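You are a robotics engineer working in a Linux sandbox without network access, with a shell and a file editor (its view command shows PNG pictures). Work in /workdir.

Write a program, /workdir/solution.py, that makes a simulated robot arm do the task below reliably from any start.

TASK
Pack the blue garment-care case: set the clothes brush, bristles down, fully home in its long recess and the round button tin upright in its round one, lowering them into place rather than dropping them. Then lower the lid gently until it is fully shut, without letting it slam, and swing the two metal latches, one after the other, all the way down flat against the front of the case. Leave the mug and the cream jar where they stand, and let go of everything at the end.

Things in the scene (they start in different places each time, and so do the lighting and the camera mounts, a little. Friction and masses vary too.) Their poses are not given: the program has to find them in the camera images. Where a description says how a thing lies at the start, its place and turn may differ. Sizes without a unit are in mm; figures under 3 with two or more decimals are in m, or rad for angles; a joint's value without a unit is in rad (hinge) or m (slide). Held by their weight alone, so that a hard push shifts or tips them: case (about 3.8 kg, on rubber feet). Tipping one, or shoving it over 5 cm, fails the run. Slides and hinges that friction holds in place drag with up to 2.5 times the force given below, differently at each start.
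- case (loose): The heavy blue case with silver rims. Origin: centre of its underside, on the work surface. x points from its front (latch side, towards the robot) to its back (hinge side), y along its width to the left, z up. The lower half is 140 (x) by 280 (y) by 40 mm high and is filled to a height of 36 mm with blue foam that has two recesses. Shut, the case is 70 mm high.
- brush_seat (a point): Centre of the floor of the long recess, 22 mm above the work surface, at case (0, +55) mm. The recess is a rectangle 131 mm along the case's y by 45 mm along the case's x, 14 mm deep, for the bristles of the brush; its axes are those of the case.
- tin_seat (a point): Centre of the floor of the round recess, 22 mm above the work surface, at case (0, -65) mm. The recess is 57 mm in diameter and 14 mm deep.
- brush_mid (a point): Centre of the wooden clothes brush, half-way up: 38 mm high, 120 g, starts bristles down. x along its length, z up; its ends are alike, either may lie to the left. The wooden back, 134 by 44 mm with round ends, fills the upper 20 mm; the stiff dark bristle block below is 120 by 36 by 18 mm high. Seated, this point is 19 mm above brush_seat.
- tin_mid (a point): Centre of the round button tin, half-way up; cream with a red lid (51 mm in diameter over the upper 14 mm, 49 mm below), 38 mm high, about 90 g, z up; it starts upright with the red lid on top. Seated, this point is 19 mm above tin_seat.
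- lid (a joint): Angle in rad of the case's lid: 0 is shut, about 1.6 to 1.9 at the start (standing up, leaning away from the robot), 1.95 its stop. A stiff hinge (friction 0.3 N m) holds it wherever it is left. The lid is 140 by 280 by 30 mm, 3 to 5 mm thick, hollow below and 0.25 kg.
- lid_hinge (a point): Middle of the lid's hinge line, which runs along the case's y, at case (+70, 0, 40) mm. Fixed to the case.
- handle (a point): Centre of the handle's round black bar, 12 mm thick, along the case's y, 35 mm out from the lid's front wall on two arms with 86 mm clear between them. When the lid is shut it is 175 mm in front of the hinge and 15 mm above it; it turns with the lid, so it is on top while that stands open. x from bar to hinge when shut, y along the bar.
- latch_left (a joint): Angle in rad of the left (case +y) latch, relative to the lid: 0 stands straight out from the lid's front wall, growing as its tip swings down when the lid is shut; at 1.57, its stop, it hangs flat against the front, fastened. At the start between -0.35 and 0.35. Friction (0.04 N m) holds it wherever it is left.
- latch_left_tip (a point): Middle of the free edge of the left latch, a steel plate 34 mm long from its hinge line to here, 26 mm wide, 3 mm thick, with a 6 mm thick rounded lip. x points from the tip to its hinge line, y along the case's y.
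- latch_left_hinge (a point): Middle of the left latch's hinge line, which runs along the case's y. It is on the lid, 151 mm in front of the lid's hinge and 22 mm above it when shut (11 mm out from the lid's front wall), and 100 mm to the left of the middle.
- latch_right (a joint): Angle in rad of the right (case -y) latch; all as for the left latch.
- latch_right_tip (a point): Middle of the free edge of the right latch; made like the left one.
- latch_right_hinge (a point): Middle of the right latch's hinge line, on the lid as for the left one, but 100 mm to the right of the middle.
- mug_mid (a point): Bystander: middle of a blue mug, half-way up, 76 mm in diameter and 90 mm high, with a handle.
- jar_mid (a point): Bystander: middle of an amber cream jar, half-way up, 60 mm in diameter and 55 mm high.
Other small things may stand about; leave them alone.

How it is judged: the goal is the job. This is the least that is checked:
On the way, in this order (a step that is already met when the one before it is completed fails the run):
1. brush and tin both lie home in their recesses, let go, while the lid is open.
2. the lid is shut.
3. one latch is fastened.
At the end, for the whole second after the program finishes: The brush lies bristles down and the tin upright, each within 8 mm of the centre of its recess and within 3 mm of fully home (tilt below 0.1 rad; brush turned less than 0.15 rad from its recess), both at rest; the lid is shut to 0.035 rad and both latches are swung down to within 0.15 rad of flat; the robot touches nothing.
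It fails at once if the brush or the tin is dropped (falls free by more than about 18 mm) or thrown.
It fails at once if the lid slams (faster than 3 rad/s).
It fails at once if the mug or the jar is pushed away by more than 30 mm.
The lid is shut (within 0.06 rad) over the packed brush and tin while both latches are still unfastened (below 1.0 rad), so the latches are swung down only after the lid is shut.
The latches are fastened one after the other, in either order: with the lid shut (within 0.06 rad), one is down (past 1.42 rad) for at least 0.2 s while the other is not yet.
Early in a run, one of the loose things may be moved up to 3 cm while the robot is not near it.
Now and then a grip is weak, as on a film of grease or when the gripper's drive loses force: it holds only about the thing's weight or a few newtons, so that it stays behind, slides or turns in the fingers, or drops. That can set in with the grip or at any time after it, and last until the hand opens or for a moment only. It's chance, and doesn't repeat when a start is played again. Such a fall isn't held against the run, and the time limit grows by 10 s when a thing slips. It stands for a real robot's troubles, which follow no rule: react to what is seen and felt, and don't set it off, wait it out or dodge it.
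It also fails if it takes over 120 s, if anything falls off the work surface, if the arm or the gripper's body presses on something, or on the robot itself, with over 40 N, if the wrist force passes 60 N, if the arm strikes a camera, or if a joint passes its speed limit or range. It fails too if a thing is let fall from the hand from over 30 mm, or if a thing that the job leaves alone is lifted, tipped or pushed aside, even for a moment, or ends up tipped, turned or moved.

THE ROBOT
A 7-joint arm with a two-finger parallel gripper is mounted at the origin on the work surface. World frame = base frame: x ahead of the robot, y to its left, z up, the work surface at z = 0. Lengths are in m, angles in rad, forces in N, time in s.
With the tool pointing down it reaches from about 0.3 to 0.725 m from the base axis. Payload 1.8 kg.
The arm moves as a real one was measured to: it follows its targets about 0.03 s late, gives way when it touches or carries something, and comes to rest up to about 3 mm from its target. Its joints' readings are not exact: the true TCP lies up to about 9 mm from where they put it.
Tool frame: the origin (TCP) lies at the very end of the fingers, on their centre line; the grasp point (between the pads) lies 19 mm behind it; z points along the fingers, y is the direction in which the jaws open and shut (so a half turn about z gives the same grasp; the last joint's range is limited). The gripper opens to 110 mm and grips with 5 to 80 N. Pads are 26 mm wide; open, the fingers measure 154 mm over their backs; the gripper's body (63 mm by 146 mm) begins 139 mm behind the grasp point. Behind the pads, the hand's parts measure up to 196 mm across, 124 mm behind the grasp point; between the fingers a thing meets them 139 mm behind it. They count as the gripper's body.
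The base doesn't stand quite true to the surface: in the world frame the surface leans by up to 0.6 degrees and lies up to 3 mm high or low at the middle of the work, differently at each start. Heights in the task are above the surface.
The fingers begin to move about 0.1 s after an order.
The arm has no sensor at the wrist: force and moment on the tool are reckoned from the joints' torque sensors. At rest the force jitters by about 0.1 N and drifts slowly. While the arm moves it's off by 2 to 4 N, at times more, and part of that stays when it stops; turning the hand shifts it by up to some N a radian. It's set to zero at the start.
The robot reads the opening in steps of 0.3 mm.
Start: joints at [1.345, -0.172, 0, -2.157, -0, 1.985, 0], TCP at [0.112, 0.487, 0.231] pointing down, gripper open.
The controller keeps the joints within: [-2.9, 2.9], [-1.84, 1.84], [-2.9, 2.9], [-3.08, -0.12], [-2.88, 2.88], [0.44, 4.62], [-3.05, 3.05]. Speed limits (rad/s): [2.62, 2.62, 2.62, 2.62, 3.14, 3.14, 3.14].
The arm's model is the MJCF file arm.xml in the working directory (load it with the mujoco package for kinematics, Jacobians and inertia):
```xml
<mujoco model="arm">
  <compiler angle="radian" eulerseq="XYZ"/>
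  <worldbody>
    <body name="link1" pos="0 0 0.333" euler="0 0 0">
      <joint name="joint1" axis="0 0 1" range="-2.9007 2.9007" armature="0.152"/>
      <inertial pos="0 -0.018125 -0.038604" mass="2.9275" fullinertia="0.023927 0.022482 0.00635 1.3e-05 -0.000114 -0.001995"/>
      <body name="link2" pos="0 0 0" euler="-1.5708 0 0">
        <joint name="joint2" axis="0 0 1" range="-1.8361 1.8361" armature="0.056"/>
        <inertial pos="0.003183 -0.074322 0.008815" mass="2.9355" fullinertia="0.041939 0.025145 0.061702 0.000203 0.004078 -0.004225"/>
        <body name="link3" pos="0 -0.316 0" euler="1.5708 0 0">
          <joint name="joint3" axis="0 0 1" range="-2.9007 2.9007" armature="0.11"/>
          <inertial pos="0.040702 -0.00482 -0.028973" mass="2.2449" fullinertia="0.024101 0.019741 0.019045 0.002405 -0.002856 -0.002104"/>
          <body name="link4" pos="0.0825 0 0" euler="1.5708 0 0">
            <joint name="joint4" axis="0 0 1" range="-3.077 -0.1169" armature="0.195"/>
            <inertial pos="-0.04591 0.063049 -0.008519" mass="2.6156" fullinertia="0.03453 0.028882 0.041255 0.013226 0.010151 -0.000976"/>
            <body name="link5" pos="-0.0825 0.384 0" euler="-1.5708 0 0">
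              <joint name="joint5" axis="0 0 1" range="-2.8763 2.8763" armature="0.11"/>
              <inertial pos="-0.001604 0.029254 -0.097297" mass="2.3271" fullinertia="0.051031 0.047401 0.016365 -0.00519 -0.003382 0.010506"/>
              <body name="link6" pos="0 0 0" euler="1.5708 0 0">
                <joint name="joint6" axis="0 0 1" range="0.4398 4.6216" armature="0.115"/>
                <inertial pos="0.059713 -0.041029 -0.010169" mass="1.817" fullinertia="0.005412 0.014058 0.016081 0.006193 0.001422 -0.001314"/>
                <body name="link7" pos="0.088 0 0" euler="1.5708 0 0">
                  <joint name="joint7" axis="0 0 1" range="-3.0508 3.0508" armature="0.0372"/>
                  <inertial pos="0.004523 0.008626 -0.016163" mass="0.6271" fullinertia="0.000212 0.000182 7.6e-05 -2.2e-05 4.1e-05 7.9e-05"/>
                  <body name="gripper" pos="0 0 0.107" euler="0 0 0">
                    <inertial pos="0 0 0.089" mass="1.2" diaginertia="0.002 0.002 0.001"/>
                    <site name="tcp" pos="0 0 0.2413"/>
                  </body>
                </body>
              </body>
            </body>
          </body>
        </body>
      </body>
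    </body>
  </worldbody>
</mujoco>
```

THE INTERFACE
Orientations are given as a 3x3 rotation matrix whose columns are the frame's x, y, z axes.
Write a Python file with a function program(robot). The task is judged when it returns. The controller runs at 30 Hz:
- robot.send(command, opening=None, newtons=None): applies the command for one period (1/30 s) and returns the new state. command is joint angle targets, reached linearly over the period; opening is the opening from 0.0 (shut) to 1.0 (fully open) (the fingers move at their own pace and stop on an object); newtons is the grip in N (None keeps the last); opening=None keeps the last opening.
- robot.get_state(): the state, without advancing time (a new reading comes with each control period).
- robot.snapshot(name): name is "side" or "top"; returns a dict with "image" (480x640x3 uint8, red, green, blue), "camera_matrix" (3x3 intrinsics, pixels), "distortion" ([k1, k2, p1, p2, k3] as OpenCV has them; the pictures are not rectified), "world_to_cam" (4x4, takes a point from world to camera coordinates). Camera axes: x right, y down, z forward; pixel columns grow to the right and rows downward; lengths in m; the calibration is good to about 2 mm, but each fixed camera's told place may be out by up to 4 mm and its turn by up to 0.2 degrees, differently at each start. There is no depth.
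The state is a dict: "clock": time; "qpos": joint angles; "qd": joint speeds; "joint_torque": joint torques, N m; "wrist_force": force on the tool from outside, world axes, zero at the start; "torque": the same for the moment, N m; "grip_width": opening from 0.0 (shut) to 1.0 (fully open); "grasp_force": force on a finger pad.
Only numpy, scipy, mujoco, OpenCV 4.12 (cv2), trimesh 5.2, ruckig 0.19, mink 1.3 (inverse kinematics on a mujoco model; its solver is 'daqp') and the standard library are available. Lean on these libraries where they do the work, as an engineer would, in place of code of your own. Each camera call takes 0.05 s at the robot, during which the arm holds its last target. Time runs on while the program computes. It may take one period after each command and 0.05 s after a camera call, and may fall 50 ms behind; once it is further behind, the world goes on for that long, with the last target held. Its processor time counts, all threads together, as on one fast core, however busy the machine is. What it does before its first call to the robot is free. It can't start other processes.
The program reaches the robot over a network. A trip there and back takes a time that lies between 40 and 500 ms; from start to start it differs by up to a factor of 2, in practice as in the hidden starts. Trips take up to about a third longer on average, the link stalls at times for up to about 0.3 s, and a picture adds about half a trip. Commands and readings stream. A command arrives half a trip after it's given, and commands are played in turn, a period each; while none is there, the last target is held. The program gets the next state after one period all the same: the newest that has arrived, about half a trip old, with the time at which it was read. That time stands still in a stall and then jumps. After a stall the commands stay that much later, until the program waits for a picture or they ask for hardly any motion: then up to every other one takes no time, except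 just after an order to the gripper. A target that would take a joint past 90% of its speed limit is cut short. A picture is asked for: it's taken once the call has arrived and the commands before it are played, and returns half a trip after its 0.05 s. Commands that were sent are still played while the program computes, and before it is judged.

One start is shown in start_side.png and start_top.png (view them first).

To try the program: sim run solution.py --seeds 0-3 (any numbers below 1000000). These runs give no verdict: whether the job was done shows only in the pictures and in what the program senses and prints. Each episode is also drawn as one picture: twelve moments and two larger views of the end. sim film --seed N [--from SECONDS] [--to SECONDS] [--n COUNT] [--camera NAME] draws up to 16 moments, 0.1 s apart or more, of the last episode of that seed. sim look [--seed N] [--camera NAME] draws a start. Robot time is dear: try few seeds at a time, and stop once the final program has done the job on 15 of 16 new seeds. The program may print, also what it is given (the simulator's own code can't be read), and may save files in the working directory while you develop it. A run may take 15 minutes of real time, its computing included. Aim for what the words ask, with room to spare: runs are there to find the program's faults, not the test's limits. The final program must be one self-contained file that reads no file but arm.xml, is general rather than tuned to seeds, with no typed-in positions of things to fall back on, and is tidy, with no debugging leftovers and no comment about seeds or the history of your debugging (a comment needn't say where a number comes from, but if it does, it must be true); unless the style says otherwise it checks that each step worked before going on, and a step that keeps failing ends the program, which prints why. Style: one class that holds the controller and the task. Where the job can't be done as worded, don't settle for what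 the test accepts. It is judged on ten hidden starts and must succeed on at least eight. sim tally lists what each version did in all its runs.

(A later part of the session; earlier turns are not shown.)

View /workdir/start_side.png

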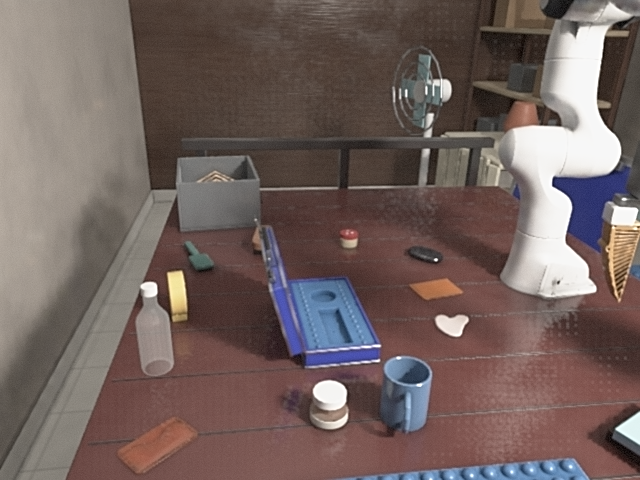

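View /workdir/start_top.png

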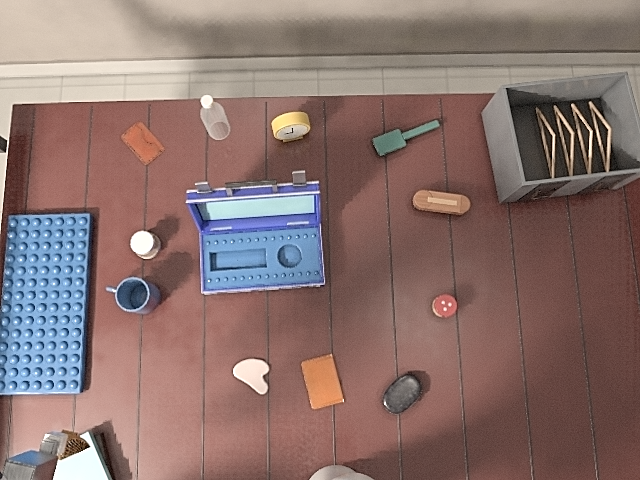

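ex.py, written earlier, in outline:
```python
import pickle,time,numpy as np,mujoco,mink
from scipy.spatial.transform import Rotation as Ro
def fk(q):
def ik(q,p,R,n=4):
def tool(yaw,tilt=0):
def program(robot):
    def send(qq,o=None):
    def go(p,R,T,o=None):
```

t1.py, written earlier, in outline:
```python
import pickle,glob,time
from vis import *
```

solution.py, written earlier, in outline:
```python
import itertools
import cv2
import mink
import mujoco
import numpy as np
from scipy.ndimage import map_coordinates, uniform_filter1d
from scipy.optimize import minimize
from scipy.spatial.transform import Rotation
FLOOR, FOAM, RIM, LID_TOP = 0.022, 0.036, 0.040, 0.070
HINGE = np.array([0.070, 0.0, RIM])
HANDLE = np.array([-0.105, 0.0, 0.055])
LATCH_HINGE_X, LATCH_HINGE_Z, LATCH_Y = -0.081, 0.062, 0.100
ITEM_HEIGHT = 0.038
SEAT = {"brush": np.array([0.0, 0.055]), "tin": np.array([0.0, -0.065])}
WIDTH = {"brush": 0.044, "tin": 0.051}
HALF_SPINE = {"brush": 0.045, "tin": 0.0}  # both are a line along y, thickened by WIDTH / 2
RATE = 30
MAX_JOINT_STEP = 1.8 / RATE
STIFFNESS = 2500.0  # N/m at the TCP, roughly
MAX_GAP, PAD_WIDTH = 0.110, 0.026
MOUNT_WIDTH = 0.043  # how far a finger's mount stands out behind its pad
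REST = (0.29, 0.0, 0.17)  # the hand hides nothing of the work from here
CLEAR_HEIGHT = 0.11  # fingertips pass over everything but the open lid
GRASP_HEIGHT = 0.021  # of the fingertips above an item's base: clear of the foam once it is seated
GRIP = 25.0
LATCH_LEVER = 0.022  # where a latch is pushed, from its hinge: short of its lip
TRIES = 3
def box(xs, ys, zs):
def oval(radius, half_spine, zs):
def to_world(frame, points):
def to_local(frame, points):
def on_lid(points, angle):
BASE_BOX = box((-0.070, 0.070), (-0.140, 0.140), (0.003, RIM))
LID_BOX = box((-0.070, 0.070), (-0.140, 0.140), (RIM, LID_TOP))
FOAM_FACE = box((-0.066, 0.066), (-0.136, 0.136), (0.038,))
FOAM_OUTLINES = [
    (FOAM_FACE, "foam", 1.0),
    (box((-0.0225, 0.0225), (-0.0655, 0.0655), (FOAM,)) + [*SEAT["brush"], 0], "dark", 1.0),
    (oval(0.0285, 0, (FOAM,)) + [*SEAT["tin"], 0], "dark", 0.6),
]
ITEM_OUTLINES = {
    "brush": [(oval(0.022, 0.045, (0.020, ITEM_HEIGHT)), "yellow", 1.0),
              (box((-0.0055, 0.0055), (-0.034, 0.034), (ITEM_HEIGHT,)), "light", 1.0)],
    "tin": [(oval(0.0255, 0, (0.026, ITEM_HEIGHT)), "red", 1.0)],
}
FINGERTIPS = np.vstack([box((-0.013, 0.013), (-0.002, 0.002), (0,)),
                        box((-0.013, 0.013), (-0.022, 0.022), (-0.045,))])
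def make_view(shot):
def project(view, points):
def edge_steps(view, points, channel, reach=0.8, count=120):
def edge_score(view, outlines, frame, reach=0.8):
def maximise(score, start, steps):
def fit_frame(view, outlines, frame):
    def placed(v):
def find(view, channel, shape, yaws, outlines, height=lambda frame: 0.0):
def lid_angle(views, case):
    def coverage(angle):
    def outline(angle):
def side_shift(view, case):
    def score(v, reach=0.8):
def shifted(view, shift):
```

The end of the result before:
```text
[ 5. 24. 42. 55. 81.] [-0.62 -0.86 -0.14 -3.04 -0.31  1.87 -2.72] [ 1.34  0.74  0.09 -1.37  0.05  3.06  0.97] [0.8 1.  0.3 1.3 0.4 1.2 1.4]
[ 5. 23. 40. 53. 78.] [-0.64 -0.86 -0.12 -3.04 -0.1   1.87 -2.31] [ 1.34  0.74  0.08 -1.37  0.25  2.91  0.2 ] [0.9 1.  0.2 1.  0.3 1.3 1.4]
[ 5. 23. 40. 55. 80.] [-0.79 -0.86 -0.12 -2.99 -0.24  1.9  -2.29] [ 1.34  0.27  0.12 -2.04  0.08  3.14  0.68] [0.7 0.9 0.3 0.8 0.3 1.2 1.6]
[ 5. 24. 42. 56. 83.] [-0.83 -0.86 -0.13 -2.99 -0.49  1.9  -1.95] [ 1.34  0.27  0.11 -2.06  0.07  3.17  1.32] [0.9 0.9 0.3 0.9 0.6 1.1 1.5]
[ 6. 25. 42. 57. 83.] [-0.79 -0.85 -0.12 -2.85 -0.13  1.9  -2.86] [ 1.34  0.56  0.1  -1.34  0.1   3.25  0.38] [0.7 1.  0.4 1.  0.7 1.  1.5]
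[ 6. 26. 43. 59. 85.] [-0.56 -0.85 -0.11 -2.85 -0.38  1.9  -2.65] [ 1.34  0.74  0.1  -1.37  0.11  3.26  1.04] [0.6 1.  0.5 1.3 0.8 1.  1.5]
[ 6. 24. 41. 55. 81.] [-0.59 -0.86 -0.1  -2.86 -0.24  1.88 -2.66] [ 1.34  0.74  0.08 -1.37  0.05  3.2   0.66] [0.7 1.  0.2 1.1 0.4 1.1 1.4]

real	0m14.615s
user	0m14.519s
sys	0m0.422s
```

```bash
cd /workdir; cat > go.sh <<'E'
cat solution.py wrap.py > dbg.py; sim run dbg.py --seeds $1
E
time sh go.sh 1-2
```

```text
seed 1: ran (22.57 s, 0.53 s of it while the program computed)
  peaks (forces smoothed over 0.04 s; joint_speed as a share of its limit): {'wrist_N': 2.88, 'joint_speed': 0.53}
  printed:
      19.4 s  stopped: the fingertips could not be found in the pictures
    data/run_1799217920723.pkl trip 0.28 case [0.522 0.18  0.    0.224] side [0.0055527  0.         0.00324385]
seed 2: ran (115.17 s, 1.22 s of it while the program computed)
  peaks (forces smoothed over 0.04 s; joint_speed as a share of its limit): {'wrist_N': 13.73, 'joint_speed': 0.52}
  printed:
       6.6 s  the fingertips are [ 1.  -1.2 -4.2] mm from their reading
      22.8 s  the brush touched down 1.1 mm above its seat
      39.3 s  the tin touched down 13.2 mm above its seat
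      52.5 s  packed: brush [ 1.4 -0.7] mm off, tin [3.2 1.2] mm off
      67.6 s  the lid is seen at 0.07 rad
      74.7 s  the lid's top is felt 0.5 mm above its shut height
      82.4 s  the left latch was not felt to stop
      90.0 s  the left latch stopped the fingers -3.8 mm short of flat
      98.2 s  the right latch was not felt to stop
     105.5 s  the right latch was not felt to stop
     112.7 s  the right latch was not felt to stop
     112.7 s  stopped: the right latch does not go flat
    data/run_1799218123826.pkl trip 0.3 case [ 0.554  0.105  0.    -0.21 ] side [-0.00141913  0.         -0.00473656]
seed 1 drawn, picture: /workdir/pics/film_15_1.png
seed 2 drawn, picture: /workdir/pics/film_15_2.png
2 run

real	4m28.823s
user	0m0.069s
sys	0m0.031s
```

View /workdir/pics/film_15_2.png

```bash
cd /workdir; cat > an.py <<'E'
import pickle,sys,numpy as np
from solution import *
from ex import fk
def load(k):
    import glob
    return pickle.load(open(sorted(glob.glob(f'data/run_*{k}.pkl'))[-1],'rb'))
if __name__=='__main__':
    log,shots,info=load(sys.argv[1]); a,b=float(sys.argv[2]),float(sys.argv[3]); n=int(sys.argv[4]); c=info['case']; c0=np.array([0,0,0,c[3]])
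    np.set_printoptions(suppress=True,linewidth=200)
    for st,q,o,tg,off in [l for l in log if a<=l[0]['clock']<=b][::n]:
        print('%.2f'%st['clock'],(to_local(c,tg[:3])*1e3).round(1),(to_local(c,fk(st['qpos'])[0]-off)*1e3).round(1),to_local(c0,st['wrist_force']).round(1),'%.1f %.1f'%(st['grip_width']*110,st['grasp_force']))
E
cat > t2.py <<'E'
from an import *
from t1 import draw
rows=[]
for k in sys.argv[1:]:
    log,shots,info=load(k); st=shots[1][1]; p,R=fk(st['qpos']); tips=FINGERTIPS@R.T+p
    vs=[make_view(shots[1][2]),shifted(make_view(shots[2][2]),info['side'])]
    e,s=fingertip_error(vs,tips); print(e*1e3,[edge_score(v,[(tips,'yellow',1)],[*e,0],1) for v in vs])
    rows.append(np.hstack([draw(v,shots[i+1][2],[tips+e],p,40,6) for i,v in enumerate(vs)]))
cv2.imwrite('m.png',np.vstack([np.hstack(rows[i:i+2]) for i in range(0,len(rows),2)]))
E
python t2.py 0723 3826; python an.py 3826 33 41 5;echo; python an.py 3826 75 83 4
```

View /workdir/m.png

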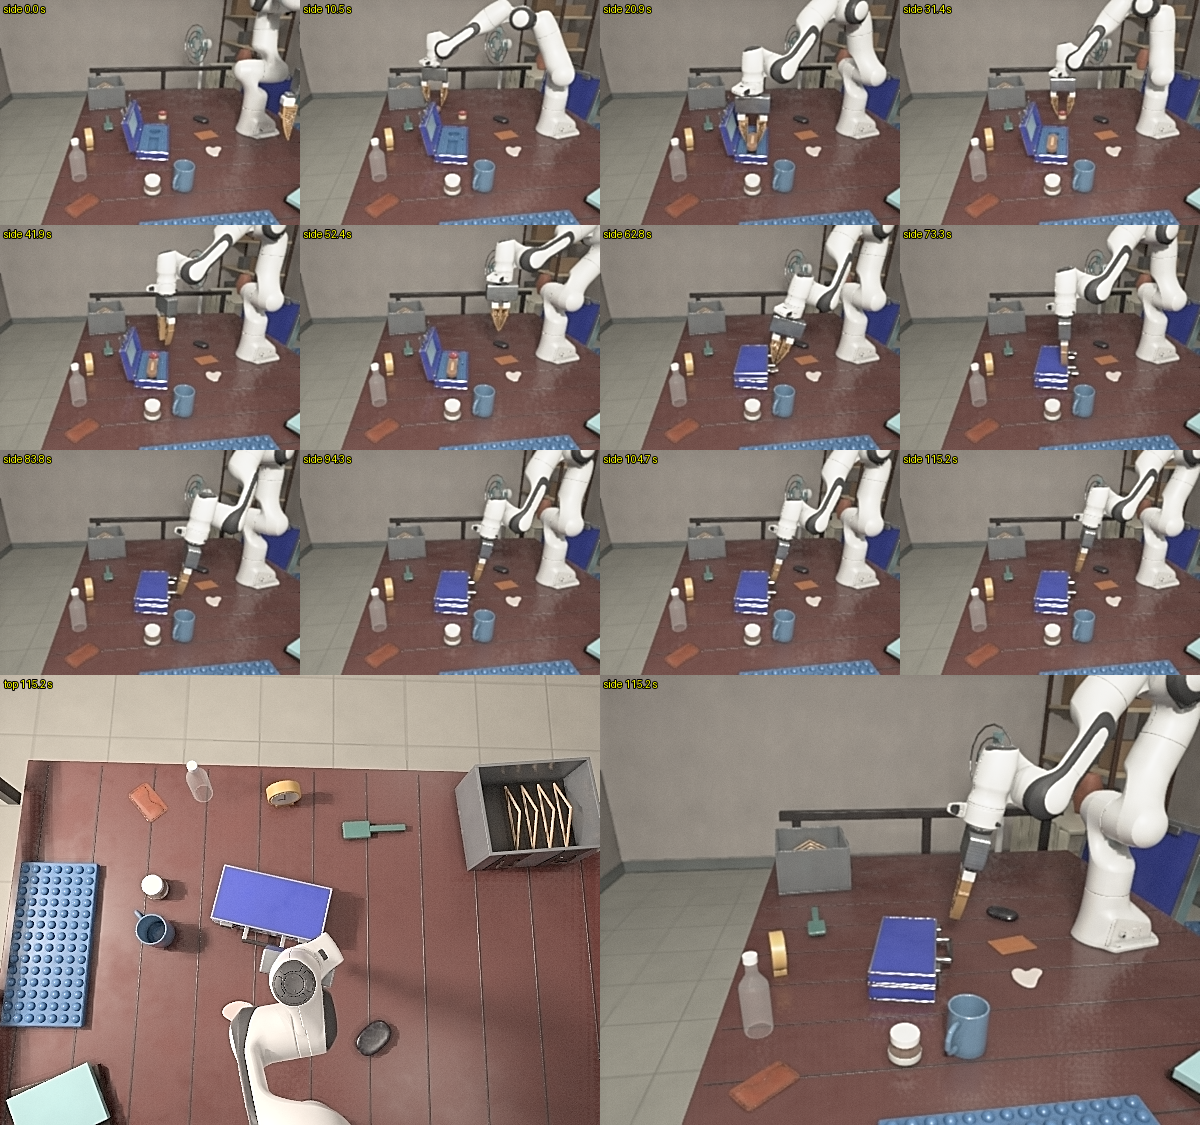

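```text
[-6.10006508  5.5541819  -2.58785114] [np.float32(0.5917891), np.float32(0.3120111)]
[ 1.0047748  -1.15608973 -4.20175552] [np.float32(0.79671204), np.float32(0.7187103)]
33.38 [ -33.1 -344.9   73. ] [ -32.3 -345.7   71.5] [-0.4 -0.7 -0.5] 47.5 25.0
33.60 [ -33.  -343.2   73. ] [ -32.3 -345.7   71.5] [-0.4 -0.6 -0.4] 47.5 25.0
33.79 [ -32.2 -334.1   73. ] [ -32.3 -345.7   71.5] [-0.3 -0.6 -0.3] 47.5 25.0
33.94 [ -30.6 -313.3   73. ] [ -32.  -344.2   71.5] [ 0.  -1.9 -0.9] 47.5 25.0
34.08 [ -28.3 -285.1   73. ] [ -31.3 -340.8   71.5] [ 0.8 -2.  -1. ] 47.5 25.0
34.27 [ -25.9 -255.2   73. ] [ -29.7 -320.8   71.6] [ 1.4 -2.6 -1.3] 47.5 25.0
34.44 [ -23.5 -225.3   73. ] [ -27.7 -290.2   71.9] [ 0.6 -1.3 -0.5] 47.5 25.0
34.59 [ -21.  -195.4   73. ] [ -25.8 -263.4   71.8] [-0.8 -0.9 -1. ] 47.5 25.0
34.76 [ -18.6 -165.5   73. ] [ -24.1 -235.4   71.8] [-0.6 -0.9 -1.6] 47.5 25.0
34.92 [ -16.2 -135.6   73. ] [ -22.9 -209.7   72.4] [-0.4 -4.  -0.7] 47.5 25.0
35.12 [ -13.8 -106.2   73. ] [ -19.6 -170.8   72.3] [-0.8 -1.  -2.3] 47.5 25.0
35.27 [-11.9 -81.9  73. ] [ -17.4 -145.2   72. ] [ 0.4 -2.  -1. ] 47.5 25.0
35.45 [-10.8 -68.3  73. ] [ -15.3 -112.6   72.3] [-1.8 -1.7 -0.5] 47.5 25.0
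35.58 [-10.5 -64.5  73. ] [-13.7 -90.5  72. ] [-0.4 -1.6 -1.9] 47.5 25.0
35.79 [-10.3 -64.3  72.9] [-11.8 -68.1  72. ] [-0.3  0.4  0.1] 47.5 25.0
35.92 [ -8.8 -64.3  71.9] [-11.2 -64.2  72. ] [ 0.1 -0.9 -1. ] 47.5 25.0
36.12 [ -5.  -64.2  69.5] [-10.9 -64.5  72.1] [-0.3 -1.  -1. ] 47.5 25.0
36.23 [ -0.8 -64.2  66.9] [-10.8 -64.5  71.9] [-0.5 -1.  -0.9] 47.5 25.0
36.44 [  1.2 -64.1  65.6] [ -8.  -64.6  69.9] [-2.1 -1.3 -0.5] 47.5 25.0
36.62 [  1.6 -64.1  65.4] [ -3.  -64.3  66.5] [-1.4 -2.2 -1.2] 47.5 25.0
36.78 [  1.6 -64.1  65.4] [ -0.3 -64.2  64.7] [-0.7 -1.6 -0.7] 47.5 25.0
36.96 [  1.6 -64.1  65.4] [  0.3 -64.1  64.7] [-0.9 -1.7 -0.5] 47.5 25.0
37.12 [  1.6 -64.1  65.2] [  0.3 -64.1  64.7] [-0.9 -1.6 -0.6] 47.5 25.0
37.27 [  1.6 -64.1  63.7] [  0.3 -64.1  64.7] [-0.9 -1.5 -0.6] 47.5 25.0
37.45 [  1.6 -64.1  62. ] [  0.2 -64.1  64.6] [-0.9 -1.5 -0.5] 47.5 25.0
37.59 [  1.6 -64.1  60.4] [  0.2 -64.1  63.3] [-0.6 -2.   0.2] 47.5 25.0
37.59 [  1.6 -64.1  58.7] [  0.2 -64.1  63.3] [-0.6 -2.   0.2] 47.5 25.0
37.95 [  1.6 -64.1  57. ] [  0.7 -63.9  61. ] [-0.2 -1.9  0.4] 47.5 25.0
38.11 [  1.6 -64.1  55.4] [  0.5 -64.   60.2] [ 0.  -2.2  0.3] 47.5 25.0
38.29 [  1.6 -64.1  53.7] [  1.  -63.9  58.7] [-0.4 -2.3  2. ] 47.5 25.0
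38.42 [  1.6 -64.1  52. ] [  1.2 -63.9  58.5] [-0.3 -2.8  3.8] 47.5 25.0
38.59 [  1.6 -64.1  54.3] [  1.7 -64.   58. ] [-0.3 -2.8  6. ] 47.5 25.0
38.77 [  1.6 -64.1  56.6] [  2.3 -64.   57.4] [-0.1 -2.6  8.2] 47.5 25.0
38.89 [  1.6 -64.1  56.6] [  2.9 -64.1  56.9] [ 0.7 -3.9  8.2] 47.5 25.0
39.12 [  1.6 -64.1  56.6] [  3.  -65.2  52. ] [ 0.2 -1.3 -1.6] 47.5 25.0
39.27 [  1.6 -64.1  56.6] [  2.8 -65.2  56.1] [-0.4 -2.  -0.7] 47.5 25.0
39.46 [  1.6 -64.1  56.6] [  2.7 -65.2  56.2] [-0.  -2.6 -1.1] 47.5 25.0
39.62 [  1.6 -64.1  56.6] [  2.7 -65.2  56.2] [-0.  -2.7 -1.1] 47.5 25.0
39.77 [  1.6 -64.1  56.6] [  2.2 -65.2  56. ] [-1.6 -2.  -1. ] 57.4 0.0
39.93 [  1.6 -64.1  56.6] [  1.9 -65.   56. ] [-1.7 -1.6 -0.9] 60.8 0.0
40.11 [  1.6 -64.1  56.6] [  1.9 -65.   56. ] [-1.7 -1.6 -1. ] 61.0 0.0
40.27 [  1.6 -64.1  60.3] [  1.9 -65.   56. ] [-1.7 -1.8 -0.9] 61.0 0.0
40.39 [  1.6 -64.1  72.6] [  1.9 -65.   56. ] [-1.6 -1.7 -0.9] 61.0 0.0
40.62 [  1.6 -64.1  84. ] [  2.5 -64.8  58.5] [-2.4 -1.5 -1.8] 61.0 0.0
40.74 [  1.6 -64.1  86.6] [  2.9 -64.7  68.5] [-1.5 -1.7 -1.5] 61.0 0.0
40.96 [  1.2 -64.2  88.9] [  2.1 -64.9  85.8] [-1.  -0.4 -0.6] 61.0 0.0

75.03 [-56.6  64.8  98.8] [-49.8  60.1 100.9] [-1.9 -0.8 -0. ] 0.5 0.0
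75.14 [-70.4  73.   96.6] [-50.2  60.   98.9] [-1.  -1.1 -0.2] 4.7 0.0
75.29 [-88.6  83.9  93.7] [-51.5  62.8  98.5] [-0.4 -1.9  0.3] 6.0 0.0
75.42 [-104.5   93.3   91.2] [-62.1  69.9  97.1] [ 0.2 -2.9 -0.4] 6.0 0.0
75.57 [-113.2   98.5   89.8] [-83.4  83.   94.5] [-2.9 -1.2  0.6] 6.0 0.0
75.69 [-115.6   99.9   89.4] [-102.4   93.    91.4] [-1.8 -2.3  0.6] 6.0 0.0
75.83 [-115.7  100.    89.4] [-114.    98.3   88.8] [-2.5 -2.1  0.1] 6.0 0.0
75.97 [-115.7  100.    88.8] [-115.7   99.7   88.3] [-0.7 -3.2  1.1] 6.0 0.0
76.08 [-115.7  100.    87. ] [-116.1  100.    88.2] [-1.  -3.2  1.1] 6.0 0.0
76.21 [-115.7  100.    83.5] [-115.8   99.7   88.2] [-0.8 -2.9  1.2] 6.0 0.0
76.33 [-115.7  100.    78.7] [-115.9   99.4   88. ] [-0.8 -2.8  1.3] 6.0 0.0
76.49 [-115.7  100.    73.4] [-116.6   99.    85.9] [-1.1 -2.9  1.3] 6.0 0.0
76.60 [-115.7  100.    68.1] [-116.6   98.9   82.7] [-1.3 -2.6  0.4] 6.0 0.0
76.74 [-115.6  100.    62.8] [-116.3   99.1   79. ] [-1.6 -1.7  0.4] 6.0 0.0
76.89 [-115.   100.    57.5] [-116.6   98.9   72.3] [-1.8 -1.8  0.1] 6.0 0.0
77.03 [-113.6  100.    52.5] [-116.5   99.1   66.9] [-1.7 -1.5  0.3] 6.0 0.1
77.16 [-111.3  100.    48. ] [-116.3   99.1   62.5] [-2.2 -2.   1.4] 6.0 0.6
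77.30 [-108.5  100.    44.3] [-115.9   99.2   56.8] [-1.5 -2.   1. ] 6.0 0.6
77.40 [-106.   100.    41.9] [-115.    99.2   52.7] [-1.7 -1.2  1.9] 6.0 0.7
77.56 [-104.6  100.    40.8] [-112.7   99.3   47.5] [-1.5 -1.1  1.9] 6.0 0.8
77.67 [-104.1  100.    40.5] [-110.4   99.4   44.3] [-1.2 -1.2  2.1] 6.0 0.8
77.83 [-104.1  100.    40.4] [-107.5   99.4   41.2] [-2.  -0.5  1.7] 6.0 0.8
77.97 [-104.1  100.    40.4] [-106.5   99.5   40.4] [-2.4 -0.9  1.5] 6.0 0.8
78.07 [-104.1  100.    40.4] [-106.4   99.5   40.4] [-2.5 -1.   1.2] 6.0 0.8
78.16 [-104.   100.    40.4] [-106.4   99.5   40.4] [-2.5 -1.   1.2] 6.0 0.8
78.34 [-103.   100.    40.3] [-106.4   99.5   40.4] [-2.5 -1.   1.1] 6.0 0.8
78.44 [-102.   100.    40.2] [-106.4   99.5   40.4] [-2.4 -1.   1.2] 6.0 0.8
78.62 [-100.9  100.    40. ] [-106.1   99.5   40.3] [-2.9 -1.1  1.1] 6.0 0.8
78.74 [-99.9 100.   39.9] [-105.3   99.4   40. ] [-3.  -0.7  0.6] 6.0 0.8
78.86 [-98.8 100.   39.7] [-104.4   99.4   39.6] [-3.1 -0.5  0.5] 6.0 0.8
79.00 [-97.8 100.   39.6] [-103.4   99.3   39.4] [-2.8 -0.3  0.2] 6.0 0.8
79.12 [-96.7 100.   39.5] [-102.5   99.2   39.2] [-3.2 -0.5  0.1] 6.0 0.9
79.29 [-95.6 100.   39.3] [-101.2   99.2   38.9] [-3.3 -0.4 -0.1] 6.0 0.9
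79.42 [-94.6 100.   39.2] [-100.2   99.1   38.8] [-3.4 -0.1 -0.2] 6.0 0.9
79.55 [-93.5 100.   39. ] [-99.2  99.   38.6] [-3.4  0.  -0.5] 6.0 0.9
79.69 [-92.5 100.   38.9] [-98.1  99.   38.4] [-3.2  0.2 -0.6] 6.0 0.9
79.81 [-91.4 100.   38.7] [-97.1  98.9  38.2] [-3.3 -0.1 -0.5] 6.0 0.9
79.96 [-90.4 100.   38.6] [-95.9  98.9  38. ] [-3.7 -0.4 -0.9] 6.0 1.0
80.08 [-89.3 100.   38.5] [-94.9  98.9  37.8] [-3.5  0.1 -1.1] 6.0 1.0
80.23 [-88.2 100.   38.3] [-93.7  98.9  37.6] [-3.9 -0.1 -1.1] 6.0 1.0
80.37 [-87.2 100.   38.2] [-92.7  98.9  37.5] [-3.2 -0.4 -1.2] 6.0 1.0
80.48 [-86.1 100.   38. ] [-91.7  98.9  37.3] [-3.4 -0.5 -0.7] 6.0 1.4
80.61 [-85.3 100.   37.9] [-91.5  99.   37.2] [-4.9 -0.8  0.4] 6.0 2.0
80.73 [-85.2 100.   37.9] [-91.3  99.1  37.1] [-6.3 -1.1  1.1] 6.0 2.7
80.82 [-85.2 100.   37.9] [-91.3  99.1  37. ] [-7.1 -0.8  1.5] 6.0 3.0
81.03 [-85.2 100.   37.9] [-91.1  99.1  36.9] [-8.4 -1.   2.2] 6.0 3.7
81.13 [-85.7 100.   37.9] [-91.1  99.1  36.9] [-8.3 -1.   2.1] 6.0 3.6
81.30 [-91.  100.   37.9] [-91.1  99.1  36.9] [-8.3 -1.1  2.2] 6.0 3.6
81.43 [-101.2  100.    37.9] [-91.1  99.1  36.9] [-8.3 -1.   2.1] 6.0 3.6
81.57 [-110.3  100.    39.5] [-91.8  99.1  36.5] [-2.7 -1.  -0.2] 6.0 1.2
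81.67 [-113.2  100.    47.3] [-94.5  99.6  36.4] [ 1.  -0.8 -0.4] 6.0 0.0
81.83 [-113.2  100.    57.9] [-108.6   99.8   36.8] [-0.8 -1.9 -0.7] 6.0 0.0
81.97 [-113.2  100.    68.6] [-113.5  100.8   43. ] [-1.  -1.5 -1.3] 6.0 0.0
82.07 [-113.2  100.    79.2] [-112.1   99.6   51.3] [-1.3 -1.4 -1.8] 6.0 0.0
82.23 [-113.2  100.    88.9] [-111.4   99.2   65.8] [-1.9 -1.3 -1.7] 6.0 0.0
82.37 [-113.2  100.    92.8] [-112.    99.5   75.7] [-1.3 -2.  -1.3] 6.0 0.0
82.49 [-113.3  100.    92.8] [-111.7   99.4   85.7] [-2.2 -1.8 -0.8] 6.0 0.0
82.62 [-113.9  100.    92. ] [-111.9   99.1   92.9] [-0.5 -2.8  0.1] 6.0 0.0
82.77 [-114.9  100.    90.6] [-112.6   98.8   92.7] [-0.5 -2.8 -1.2] 6.0 0.0
82.89 [-115.6  100.    89.7] [-113.    98.5   92.2] [-0.7 -2.6 -1. ] 6.0 0.0
```

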